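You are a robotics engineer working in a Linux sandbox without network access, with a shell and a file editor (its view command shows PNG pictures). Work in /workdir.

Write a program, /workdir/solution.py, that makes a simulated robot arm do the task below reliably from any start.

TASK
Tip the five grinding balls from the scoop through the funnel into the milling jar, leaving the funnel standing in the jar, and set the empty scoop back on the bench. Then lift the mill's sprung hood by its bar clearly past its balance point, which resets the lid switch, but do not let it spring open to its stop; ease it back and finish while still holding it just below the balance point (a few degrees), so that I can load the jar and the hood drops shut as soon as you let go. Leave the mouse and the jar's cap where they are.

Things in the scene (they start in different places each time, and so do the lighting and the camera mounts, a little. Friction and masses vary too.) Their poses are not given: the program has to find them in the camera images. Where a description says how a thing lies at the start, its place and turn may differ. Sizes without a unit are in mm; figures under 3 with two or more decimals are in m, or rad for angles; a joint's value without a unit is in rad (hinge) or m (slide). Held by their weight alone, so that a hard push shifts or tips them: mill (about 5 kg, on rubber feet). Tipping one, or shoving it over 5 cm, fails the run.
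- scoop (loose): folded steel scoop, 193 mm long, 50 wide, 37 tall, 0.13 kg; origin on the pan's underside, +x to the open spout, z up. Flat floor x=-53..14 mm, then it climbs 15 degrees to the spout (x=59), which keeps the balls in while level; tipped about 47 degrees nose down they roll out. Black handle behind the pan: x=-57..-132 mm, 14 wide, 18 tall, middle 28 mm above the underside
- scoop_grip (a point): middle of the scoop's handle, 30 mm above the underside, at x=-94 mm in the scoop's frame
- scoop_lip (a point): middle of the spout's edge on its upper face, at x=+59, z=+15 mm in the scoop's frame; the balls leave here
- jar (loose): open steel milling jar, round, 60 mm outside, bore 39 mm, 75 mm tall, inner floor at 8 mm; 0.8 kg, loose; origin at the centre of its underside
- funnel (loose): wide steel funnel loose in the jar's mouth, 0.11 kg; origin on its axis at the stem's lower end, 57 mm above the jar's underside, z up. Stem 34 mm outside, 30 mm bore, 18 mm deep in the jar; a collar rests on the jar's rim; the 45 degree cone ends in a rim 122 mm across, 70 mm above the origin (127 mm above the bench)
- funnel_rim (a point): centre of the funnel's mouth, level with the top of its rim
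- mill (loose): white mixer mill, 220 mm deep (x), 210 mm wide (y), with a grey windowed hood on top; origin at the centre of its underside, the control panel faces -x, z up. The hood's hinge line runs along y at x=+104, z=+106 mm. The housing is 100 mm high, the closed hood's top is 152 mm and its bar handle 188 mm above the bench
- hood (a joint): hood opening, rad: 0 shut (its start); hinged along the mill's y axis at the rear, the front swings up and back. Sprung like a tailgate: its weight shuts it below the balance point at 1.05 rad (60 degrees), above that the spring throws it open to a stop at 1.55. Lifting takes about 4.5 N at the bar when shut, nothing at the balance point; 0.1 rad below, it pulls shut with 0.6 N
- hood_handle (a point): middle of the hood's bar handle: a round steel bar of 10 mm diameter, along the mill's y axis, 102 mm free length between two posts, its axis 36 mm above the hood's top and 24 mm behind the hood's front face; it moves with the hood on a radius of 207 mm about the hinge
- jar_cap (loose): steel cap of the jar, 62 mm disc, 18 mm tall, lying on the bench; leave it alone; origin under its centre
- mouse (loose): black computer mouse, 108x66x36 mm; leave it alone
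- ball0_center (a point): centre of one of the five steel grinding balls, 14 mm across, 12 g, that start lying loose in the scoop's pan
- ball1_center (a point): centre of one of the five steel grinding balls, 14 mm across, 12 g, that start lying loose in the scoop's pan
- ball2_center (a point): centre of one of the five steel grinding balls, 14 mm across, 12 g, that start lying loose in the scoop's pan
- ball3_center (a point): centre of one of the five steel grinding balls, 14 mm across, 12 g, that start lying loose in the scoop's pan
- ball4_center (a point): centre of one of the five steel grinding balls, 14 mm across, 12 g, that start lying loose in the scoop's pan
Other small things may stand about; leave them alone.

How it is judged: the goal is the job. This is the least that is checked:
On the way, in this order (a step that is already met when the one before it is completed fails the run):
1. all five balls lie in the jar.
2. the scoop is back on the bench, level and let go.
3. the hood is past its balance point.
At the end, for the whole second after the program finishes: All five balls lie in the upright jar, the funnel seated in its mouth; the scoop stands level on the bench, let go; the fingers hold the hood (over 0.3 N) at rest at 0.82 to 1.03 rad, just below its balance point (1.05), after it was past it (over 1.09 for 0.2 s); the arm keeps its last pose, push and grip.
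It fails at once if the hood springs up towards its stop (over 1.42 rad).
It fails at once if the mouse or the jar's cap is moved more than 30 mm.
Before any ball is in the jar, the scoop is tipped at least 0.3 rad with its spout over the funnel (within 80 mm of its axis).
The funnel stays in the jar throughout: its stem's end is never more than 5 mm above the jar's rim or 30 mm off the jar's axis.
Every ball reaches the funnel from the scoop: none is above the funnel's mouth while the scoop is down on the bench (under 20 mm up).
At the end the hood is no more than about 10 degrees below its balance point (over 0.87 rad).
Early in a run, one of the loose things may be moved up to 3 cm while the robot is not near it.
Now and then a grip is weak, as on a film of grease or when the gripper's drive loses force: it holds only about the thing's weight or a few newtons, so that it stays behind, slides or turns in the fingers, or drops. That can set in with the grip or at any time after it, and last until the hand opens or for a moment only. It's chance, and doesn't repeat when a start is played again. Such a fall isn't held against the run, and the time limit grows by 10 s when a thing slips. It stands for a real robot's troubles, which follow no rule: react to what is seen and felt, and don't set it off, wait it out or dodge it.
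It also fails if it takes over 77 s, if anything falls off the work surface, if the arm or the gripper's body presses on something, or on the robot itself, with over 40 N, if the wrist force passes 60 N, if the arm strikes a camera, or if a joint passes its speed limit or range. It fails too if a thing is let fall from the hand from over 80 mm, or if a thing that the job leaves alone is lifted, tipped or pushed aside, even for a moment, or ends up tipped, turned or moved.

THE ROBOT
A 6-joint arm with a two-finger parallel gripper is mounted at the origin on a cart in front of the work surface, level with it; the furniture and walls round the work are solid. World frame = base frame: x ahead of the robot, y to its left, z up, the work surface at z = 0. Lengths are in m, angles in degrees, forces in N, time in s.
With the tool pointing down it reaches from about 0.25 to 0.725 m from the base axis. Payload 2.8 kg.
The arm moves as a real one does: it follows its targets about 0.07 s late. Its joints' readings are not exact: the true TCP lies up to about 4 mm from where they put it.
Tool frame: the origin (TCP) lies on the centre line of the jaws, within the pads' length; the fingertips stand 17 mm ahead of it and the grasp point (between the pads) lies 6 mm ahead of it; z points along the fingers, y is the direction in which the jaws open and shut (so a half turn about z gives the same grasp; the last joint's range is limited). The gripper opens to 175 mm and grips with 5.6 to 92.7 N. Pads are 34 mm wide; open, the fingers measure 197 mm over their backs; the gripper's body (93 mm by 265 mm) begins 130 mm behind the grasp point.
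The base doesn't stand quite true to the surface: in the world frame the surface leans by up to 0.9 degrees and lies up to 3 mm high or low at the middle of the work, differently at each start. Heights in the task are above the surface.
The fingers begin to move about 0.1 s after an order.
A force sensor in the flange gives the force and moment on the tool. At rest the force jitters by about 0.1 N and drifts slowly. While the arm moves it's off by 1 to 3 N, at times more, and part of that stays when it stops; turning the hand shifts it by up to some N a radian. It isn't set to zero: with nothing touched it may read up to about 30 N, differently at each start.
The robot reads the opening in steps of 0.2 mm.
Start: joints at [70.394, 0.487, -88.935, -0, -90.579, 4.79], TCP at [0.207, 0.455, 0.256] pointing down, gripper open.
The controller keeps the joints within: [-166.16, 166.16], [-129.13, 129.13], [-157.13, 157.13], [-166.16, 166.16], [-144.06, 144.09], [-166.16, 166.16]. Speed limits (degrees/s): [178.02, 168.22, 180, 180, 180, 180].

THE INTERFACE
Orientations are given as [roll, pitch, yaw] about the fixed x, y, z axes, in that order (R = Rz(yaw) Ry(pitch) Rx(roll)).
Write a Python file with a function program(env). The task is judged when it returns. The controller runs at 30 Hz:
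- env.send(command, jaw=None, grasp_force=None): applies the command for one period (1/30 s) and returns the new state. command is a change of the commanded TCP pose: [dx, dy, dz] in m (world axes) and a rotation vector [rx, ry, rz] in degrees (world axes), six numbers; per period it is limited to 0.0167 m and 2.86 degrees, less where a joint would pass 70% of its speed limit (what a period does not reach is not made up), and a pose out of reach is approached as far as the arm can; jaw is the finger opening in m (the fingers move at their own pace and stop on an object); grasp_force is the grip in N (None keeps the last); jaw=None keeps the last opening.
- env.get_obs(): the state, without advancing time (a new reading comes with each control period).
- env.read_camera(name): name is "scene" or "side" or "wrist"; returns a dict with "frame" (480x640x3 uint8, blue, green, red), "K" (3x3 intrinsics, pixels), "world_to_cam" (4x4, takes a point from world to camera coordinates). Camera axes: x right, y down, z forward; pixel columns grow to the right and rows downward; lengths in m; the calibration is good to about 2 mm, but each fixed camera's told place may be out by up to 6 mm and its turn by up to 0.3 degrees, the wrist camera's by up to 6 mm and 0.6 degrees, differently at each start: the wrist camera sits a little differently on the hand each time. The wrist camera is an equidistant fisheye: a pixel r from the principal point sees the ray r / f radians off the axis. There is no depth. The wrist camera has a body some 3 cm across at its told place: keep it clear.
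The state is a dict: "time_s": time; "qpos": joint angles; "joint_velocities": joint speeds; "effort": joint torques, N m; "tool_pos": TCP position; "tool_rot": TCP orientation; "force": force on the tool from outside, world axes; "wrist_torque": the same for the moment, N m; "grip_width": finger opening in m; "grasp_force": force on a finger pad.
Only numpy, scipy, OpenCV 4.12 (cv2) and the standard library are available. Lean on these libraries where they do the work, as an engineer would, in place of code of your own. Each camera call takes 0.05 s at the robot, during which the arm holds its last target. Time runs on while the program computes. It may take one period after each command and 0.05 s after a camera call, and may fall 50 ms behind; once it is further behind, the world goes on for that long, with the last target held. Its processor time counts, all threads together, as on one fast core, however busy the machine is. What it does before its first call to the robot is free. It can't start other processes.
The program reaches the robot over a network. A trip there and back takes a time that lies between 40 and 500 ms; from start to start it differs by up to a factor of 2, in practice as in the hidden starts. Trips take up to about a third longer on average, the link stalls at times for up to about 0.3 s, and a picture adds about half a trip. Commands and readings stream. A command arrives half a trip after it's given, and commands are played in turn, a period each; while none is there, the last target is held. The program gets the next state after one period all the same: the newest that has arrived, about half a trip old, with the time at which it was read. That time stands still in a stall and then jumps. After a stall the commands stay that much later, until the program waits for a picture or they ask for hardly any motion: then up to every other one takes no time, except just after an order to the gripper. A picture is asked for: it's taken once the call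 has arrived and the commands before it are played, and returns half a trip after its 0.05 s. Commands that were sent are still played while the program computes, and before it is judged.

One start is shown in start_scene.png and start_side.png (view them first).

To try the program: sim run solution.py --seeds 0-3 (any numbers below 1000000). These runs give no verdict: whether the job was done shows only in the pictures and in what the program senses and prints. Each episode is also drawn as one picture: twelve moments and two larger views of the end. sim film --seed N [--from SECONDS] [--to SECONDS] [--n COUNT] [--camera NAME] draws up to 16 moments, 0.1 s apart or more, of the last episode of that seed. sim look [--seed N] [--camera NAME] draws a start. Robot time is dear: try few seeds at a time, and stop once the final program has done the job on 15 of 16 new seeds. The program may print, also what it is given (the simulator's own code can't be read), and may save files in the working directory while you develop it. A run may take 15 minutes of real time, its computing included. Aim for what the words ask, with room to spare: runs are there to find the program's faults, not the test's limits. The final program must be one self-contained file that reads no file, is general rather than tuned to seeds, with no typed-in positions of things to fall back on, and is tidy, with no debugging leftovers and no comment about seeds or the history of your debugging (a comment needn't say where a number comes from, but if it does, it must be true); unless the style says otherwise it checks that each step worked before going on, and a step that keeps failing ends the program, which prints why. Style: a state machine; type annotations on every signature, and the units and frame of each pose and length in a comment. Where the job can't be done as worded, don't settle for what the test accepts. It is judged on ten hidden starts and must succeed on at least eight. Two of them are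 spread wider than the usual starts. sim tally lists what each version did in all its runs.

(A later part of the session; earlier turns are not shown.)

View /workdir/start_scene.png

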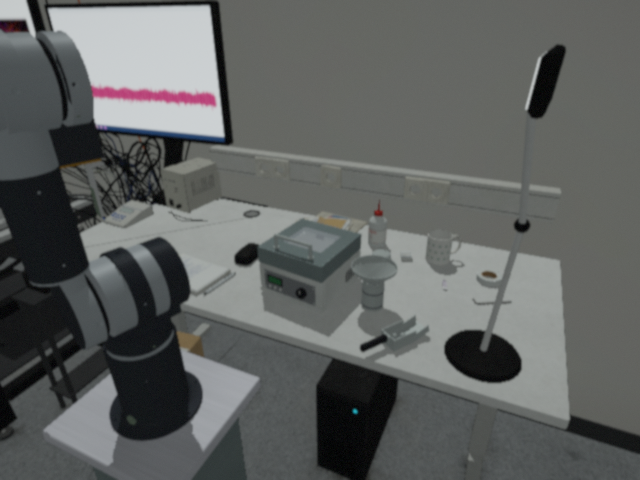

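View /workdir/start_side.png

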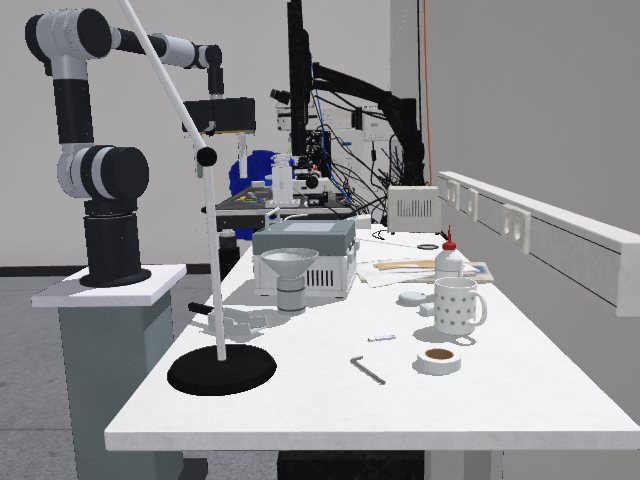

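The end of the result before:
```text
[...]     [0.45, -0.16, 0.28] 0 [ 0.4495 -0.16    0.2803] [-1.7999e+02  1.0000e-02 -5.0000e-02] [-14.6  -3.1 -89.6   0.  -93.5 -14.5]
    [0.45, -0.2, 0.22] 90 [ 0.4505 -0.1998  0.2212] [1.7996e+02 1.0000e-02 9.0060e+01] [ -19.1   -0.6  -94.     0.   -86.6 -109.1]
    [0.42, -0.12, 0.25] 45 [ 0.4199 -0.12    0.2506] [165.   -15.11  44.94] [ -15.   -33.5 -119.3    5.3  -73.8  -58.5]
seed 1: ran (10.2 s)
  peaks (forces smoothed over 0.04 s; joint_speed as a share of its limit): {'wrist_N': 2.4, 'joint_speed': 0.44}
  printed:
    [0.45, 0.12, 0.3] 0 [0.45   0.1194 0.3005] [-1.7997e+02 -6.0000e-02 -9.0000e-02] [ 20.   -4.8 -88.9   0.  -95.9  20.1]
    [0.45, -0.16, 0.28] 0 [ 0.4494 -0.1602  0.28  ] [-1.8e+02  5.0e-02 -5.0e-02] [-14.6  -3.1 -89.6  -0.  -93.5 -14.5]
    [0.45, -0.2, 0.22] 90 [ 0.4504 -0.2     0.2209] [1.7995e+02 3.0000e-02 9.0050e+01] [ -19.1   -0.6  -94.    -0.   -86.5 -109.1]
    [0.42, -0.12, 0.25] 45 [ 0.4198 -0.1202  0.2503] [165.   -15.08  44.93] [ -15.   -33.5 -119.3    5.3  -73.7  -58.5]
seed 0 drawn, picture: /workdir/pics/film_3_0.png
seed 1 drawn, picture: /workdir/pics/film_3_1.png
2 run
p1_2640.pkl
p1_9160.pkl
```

```bash
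cd /workdir; python3 -c "
import cv2,numpy as np,pickle
rows=[]
for f in ('9160','2640'):
    log,p=pickle.load(open(f'data/p1_{f}.pkl','rb'))
    w=[c['frame'] for c in p if c['name']=='wrist'][1:]
    rows.append(np.vstack(w))
cv2.imwrite('m.png',np.hstack(rows))"
cat > dev/fk.py <<'E'
import numpy as np,pickle
from scipy.spatial.transform import Rotation as R
from scipy.optimize import least_squares
np.set_printoptions(precision=4,suppress=True)
log,p=pickle.load(open('data/p1_9160.pkl','rb'))
Q=np.radians([s['qpos'] for s in log]);P=np.array([s['tool_pos'] for s in log]);Rr=R.from_euler('xyz',[s['tool_rot'] for s in log],degrees=True)
import itertools
for sg in itertools.product([1,-1],repeat=5):
    sg=(1,)+sg
    r=R.identity();rs=[]
    for i,a in enumerate('zyyzyz'): r=r*R.from_euler(a,Q[:,i:i+1]*sg[i]); rs.append(r)
    d=(r.inv()*Rr); e=(d*d[0].inv()).magnitude().max()
    if e<.01:
        A=np.concatenate([x.as_matrix() for x in rs],2).reshape(-1,18)
        for cols in ([1,2,5,8,17],[1,2,5,6,8,17],[0,1,2,3,5,6,8,10,12,17]):
            x=np.linalg.lstsq(A[:,cols],P.ravel(),rcond=None)[0]
            print(sg,e,d[0].as_euler('xyz',degrees=True),cols,x,np.abs(A[:,cols]@x-P.ravel()).max())
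for f in ('9160','2640'):
  log,p=pickle.load(open(f'data/p1_{f}.pkl','rb'))
  for c in p:
    if c['name']=='wrist':
        s=c['s'];H=np.eye(4);H[:3,:3]=R.from_euler('xyz',s['tool_rot'],degrees=True).as_matrix();H[:3,3]=s['tool_pos']
        X=np.linalg.inv(c['world_to_cam']@H);print(X[:3,3],R.from_matrix(X[:3,:3]).as_euler('xyz',degrees=True),c['K'][0],s['time_s'])
E
python3 dev/fk.py
```

View /workdir/m.png

```text
(1, 1, -1, 1, -1, 1) 1.301751573372152e-15 [  -0.    0. -180.] [1, 2, 5, 8, 17] [-0.0418  0.2883  0.3581  0.4959  0.3967] 0.004560100070408024
(1, 1, -1, 1, -1, 1) 1.301751573372152e-15 [  -0.    0. -180.] [1, 2, 5, 6, 8, 17] [-0.0419  0.2964  0.3612  0.0075  0.4958  0.4004] 0.004464371969585101
(1, 1, -1, 1, -1, 1) 1.301751573372152e-15 [  -0.    0. -180.] [0, 1, 2, 3, 5, 6, 8, 10, 12, 17] [ 0.      0.0087  0.289   0.      0.3514 -0.      0.4953 -0.0504  0.
  0.3899] 7.771561172376096e-16
[ 0.0717  0.018  -0.2257] [-11.7823  -0.0222  89.9522] [413.2588   0.     311.2228] 0.3667
[ 0.0716  0.018  -0.2257] [-11.7821  -0.022   89.9532] [413.2588   0.     311.2228] 2.575
[ 0.0716  0.0179 -0.2255] [-11.8196  -0.0316  89.954 ] [413.2588   0.     311.2228] 4.175
[ 0.072   0.0181 -0.226 ] [-11.7931   0.0092  89.9192] [413.2588   0.     311.2228] 6.6417
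[ 0.0716  0.0181 -0.2258] [-11.7748  -0.0222  89.9855] [413.2588   0.     311.2228] 8.5417
[ 0.0717  0.018  -0.2257] [-11.7828  -0.0219  89.9524] [413.2588   0.     311.2228] 0.3917
[ 0.0716  0.018  -0.2257] [-11.7848  -0.0218  89.9543] [413.2588   0.     311.2228] 2.5917
[ 0.0716  0.0179 -0.2256] [-11.818   -0.0313  89.9544] [413.2588   0.     311.2228] 4.2
[ 0.072   0.0181 -0.2261] [-11.7949   0.0136  89.9158] [413.2588   0.     311.2228] 6.6917
[ 0.0716  0.0181 -0.2257] [-11.7764  -0.023   89.9844] [413.2588   0.     311.2228] 8.5917
```

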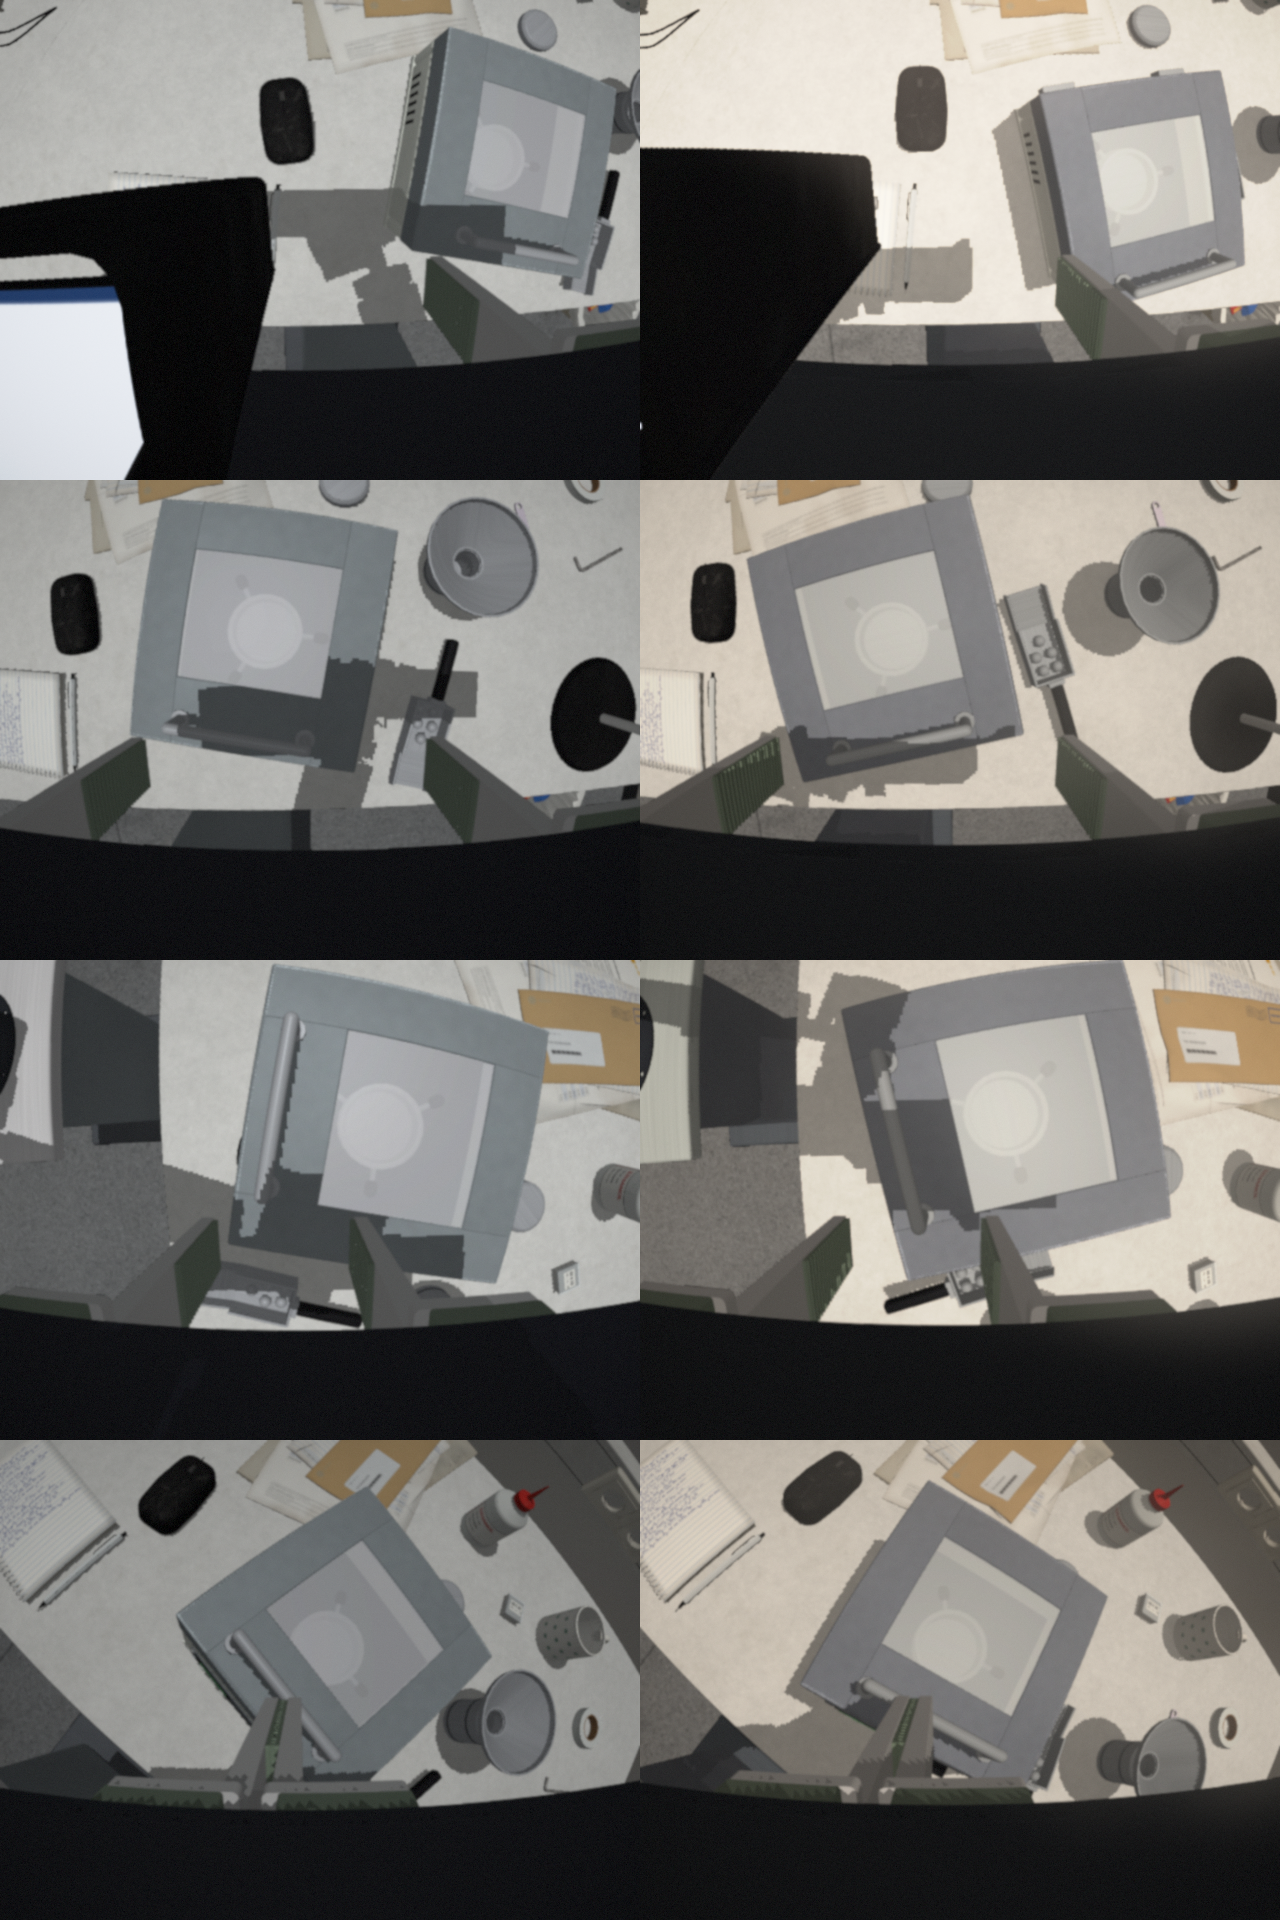

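View /workdir/pics/film_3_0.png

```bash
cd /workdir; python3 -c "
import cv2,numpy as np,pickle
log,p=pickle.load(open(f'data/p1_9160.pkl','rb'))
cv2.imwrite('m.png',cv2.resize(np.vstack([p[0]['frame'],p[1]['frame']]),None,fx=2,fy=2,interpolation=cv2.INTER_CUBIC))"
```

View /workdir/m.png

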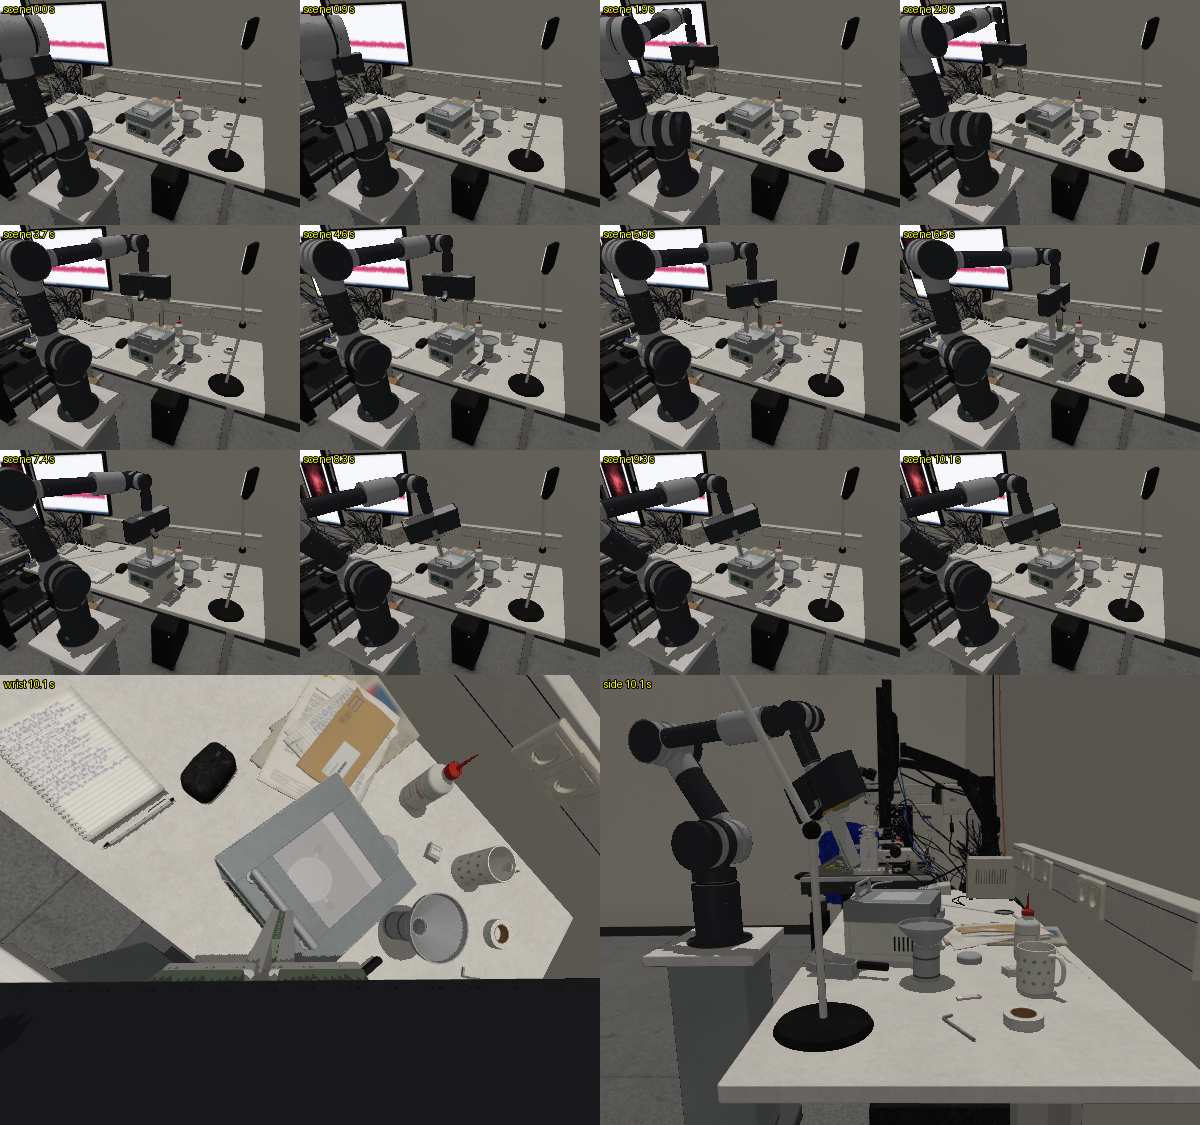

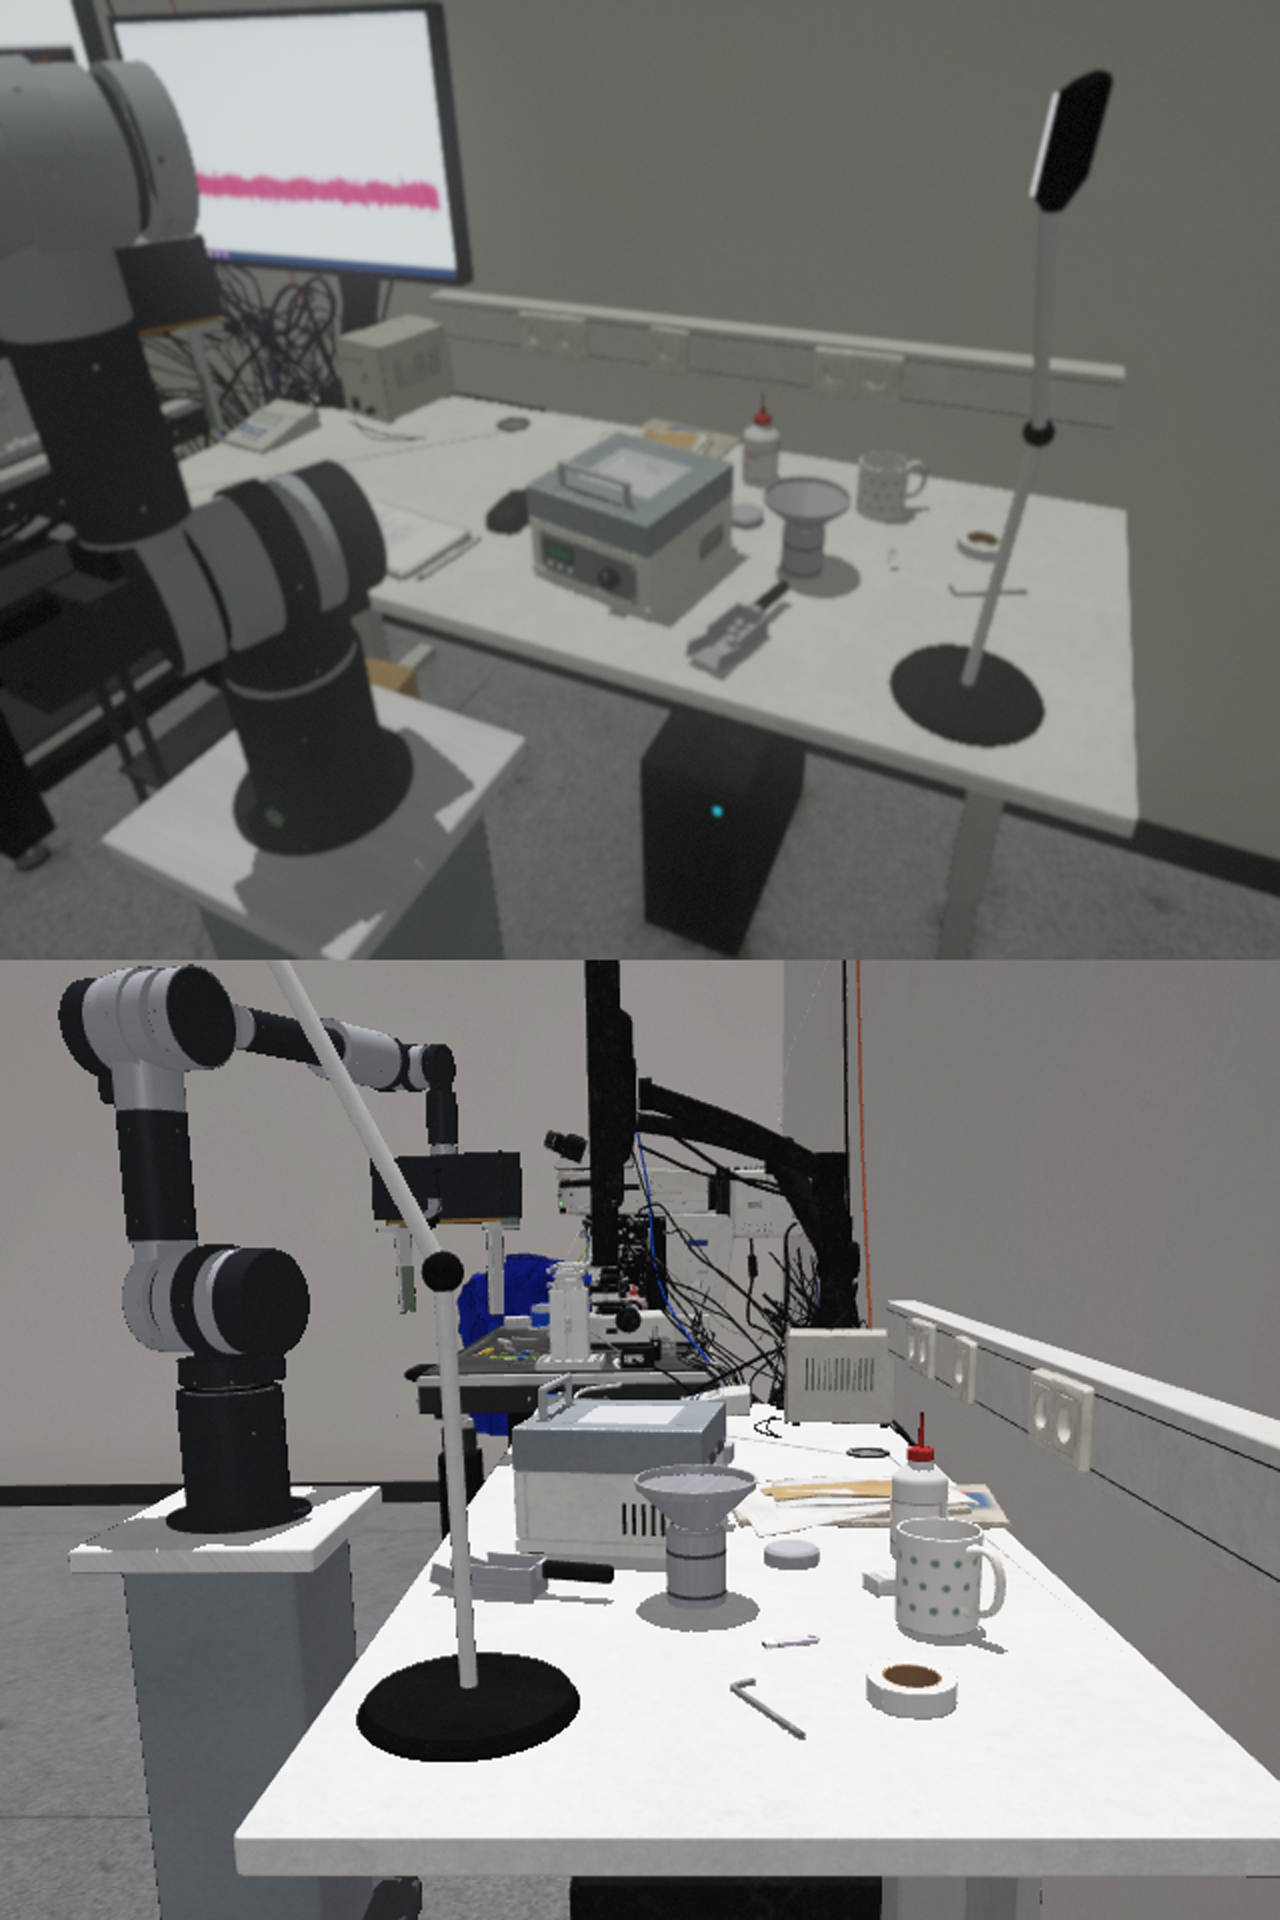

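```bash
cd /workdir; cat > dev/u.py <<'E'
import numpy as np,pickle,cv2
from scipy.spatial.transform import Rotation as R
np.set_printoptions(precision=4,suppress=True,linewidth=160)
def ray(c,u,v):
    K=c['K'];T=np.linalg.inv(c['world_to_cam']);x,y=(u-K[0,2])/K[0,0],(v-K[1,2])/K[1,1]
    if c['name']=='wrist':
        r=np.hypot(x,y);d=np.array([x/r*np.sin(r),y/r*np.sin(r),np.cos(r)])
    else: d=np.array([x,y,1.]);d/=np.linalg.norm(d)
    return T[:3,3],T[:3,:3]@d
def tri(*a):
    A=0;b=0
    for c,u,v in a:
        o,d=ray(c,u,v);M=np.eye(3)-np.outer(d,d);A=A+M;b=b+M@o
    return np.linalg.solve(A,b)
def proj(c,P):
    T=c['world_to_cam'];q=P@T[:3,:3].T+T[:3,3];K=c['K']
    if c['name']=='wrist':
        r=np.hypot(q[...,0],q[...,1])+1e-9;s=np.arctan2(r,q[...,2])/r
    else: s=1/q[...,2]
    return q[...,:2]*s[...,None]*K[0,0]+K[:2,2]
def plane(c,o,a,b,w,h,res):
    u,v=np.meshgrid(np.arange(w)-w/2,np.arange(h)-h/2)
    P=np.array(o)+res*(u[...,None]*np.array(a)-v[...,None]*np.array(b))
    return cv2.remap(c['frame'],proj(c,P).astype(np.float32),None,cv2.INTER_CUBIC)
def tool(s):
    H=np.eye(4);H[:3,:3]=R.from_euler('xyz',s['tool_rot'],degrees=True).as_matrix();H[:3,3]=s['tool_pos'];return H
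E
cat > dev/t.py <<'E'
from u import *
log,p=pickle.load(open('data/p1_9160.pkl','rb'))
log2,p2=pickle.load(open('data/p1_2640.pkl','rb'))
print([c['name'] for c in p])
print('knuckle',tri((p[0],519,217),(p[1],221,155)),'base',tri((p[0],484,342),(p[1],234,363)))
print('monitor',tri((p[0],235,141),(p[3],266,180)))
o,d=ray(p[0],235,141);print([o+d*(x-o[0])/d[0] for x in (.52,.55,.58)])
for uv in ((523,105),(550,37)):
  o,d=ray(p[0],*uv);print([o+d*(x-o[0])/d[0] for x in (.15,.2,.25,.3)])
print('upper',tri((p[0],522,112),(p[1],141,0)))
w=[c for c in p if c['name']=='wrist'];w2=[c for c in p2 if c['name']=='wrist']
ims=[plane(c,[.54,-.11,.152],[1,0,0],[0,1,0],600,600,.0005) for c in w[2:5]]
ims2=[plane(c,[.52,-.13,.152],[1,0,0],[0,1,0],600,600,.0005) for c in w2[2:5]]
sd=[c for c in p if c['name']=='side']
ims3=[plane(w[2],[.44,-.32,.025],[1,0,0],[0,1,0],600,600,.0004),plane(w2[2],[.47,-.31,.025],[1,0,0],[0,1,0],600,600,.0004),plane(sd[2],[.42,-.12,.33],[1,0,0],[0,0,1],600,600,.0007)]
cv2.imwrite('m.png',np.vstack([np.hstack(ims),np.hstack(ims2),np.hstack(ims3)]))
E
python3 dev/t.py
```

View /workdir/m.png

```text
['scene', 'side', 'wrist', 'wrist', 'wrist', 'scene', 'side', 'wrist', 'wrist', 'scene', 'side']
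knuckle [ 0.422  -0.6281  0.3415] base [ 0.4191 -0.6044  0.0177]
monitor [0.5156 0.1129 0.4132]
[array([0.52  , 0.1146, 0.412 ]), array([0.55  , 0.137 , 0.4029]), array([0.58  , 0.1593, 0.3939])]
[array([ 0.15  , -0.6049,  0.6021]), array([ 0.2   , -0.604 ,  0.5934]), array([ 0.25  , -0.603 ,  0.5847]), array([ 0.3   , -0.6021,  0.576 ])]
[array([ 0.15  , -0.6206,  0.6782]), array([ 0.2   , -0.621 ,  0.6757]), array([ 0.25  , -0.6213,  0.6733]), array([ 0.3   , -0.6217,  0.6708])]
upper [ 0.3162 -0.6019  0.5612]
```

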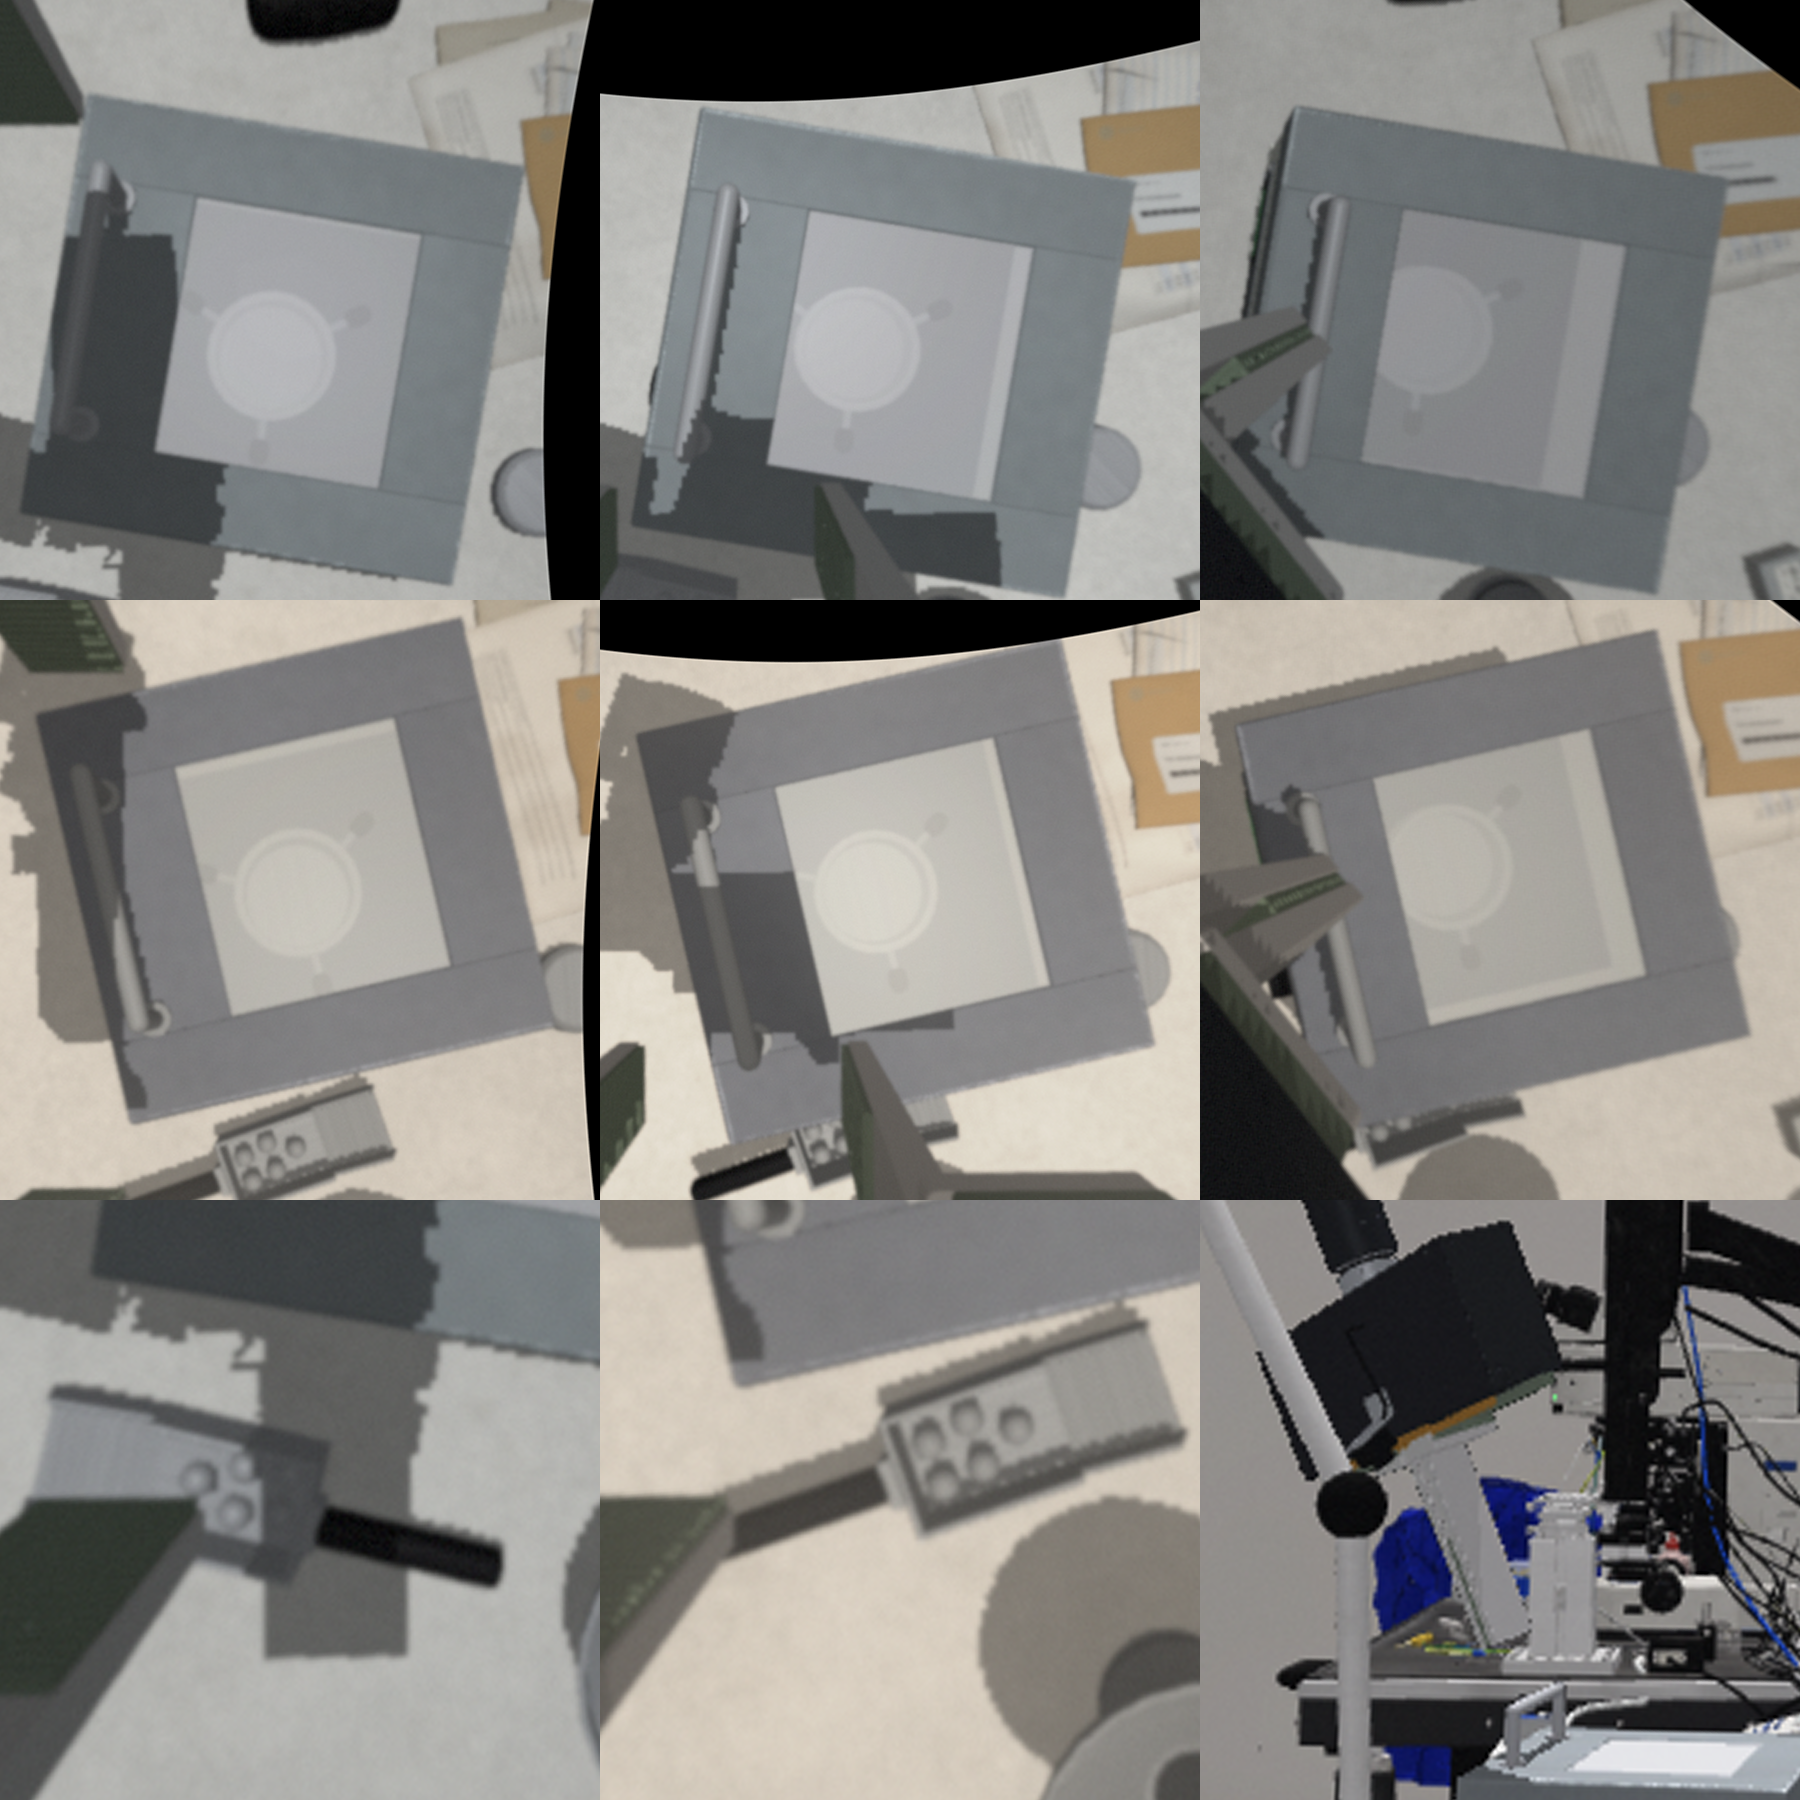

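```bash
cd /workdir; cat > dev/t.py <<'E'
from u import *
rows=[]
for f in ('9160','2640'):
    log,p=pickle.load(open(f'data/p1_{f}.pkl','rb'))
    w=[c for c in p if c['name']=='wrist']
    for c in (w[0],w[2],w[3]):
        H=tool(c['s']);g=c['s']['grip_width']/2
        im=cv2.resize(cv2.convertScaleAbs(c['frame'],alpha=1.5),None,fx=3,fy=3,interpolation=cv2.INTER_CUBIC)
        for sg in (1,-1):
            P=np.array([[.017,sg*g,-.04],[.017,sg*g,.017],[-.017,sg*g,.017],[-.017,sg*g,-.04]])@H[:3,:3].T+H[:3,3]
            for q in proj(c,P)*3+1: cv2.circle(im,tuple(q.round().astype(int)),2,(0,0,255),-1)
        rows.append(im[235*3:375*3])
cv2.imwrite('m.png',np.vstack(rows[:5]))
E
python3 dev/t.py
```

View /workdir/m.png

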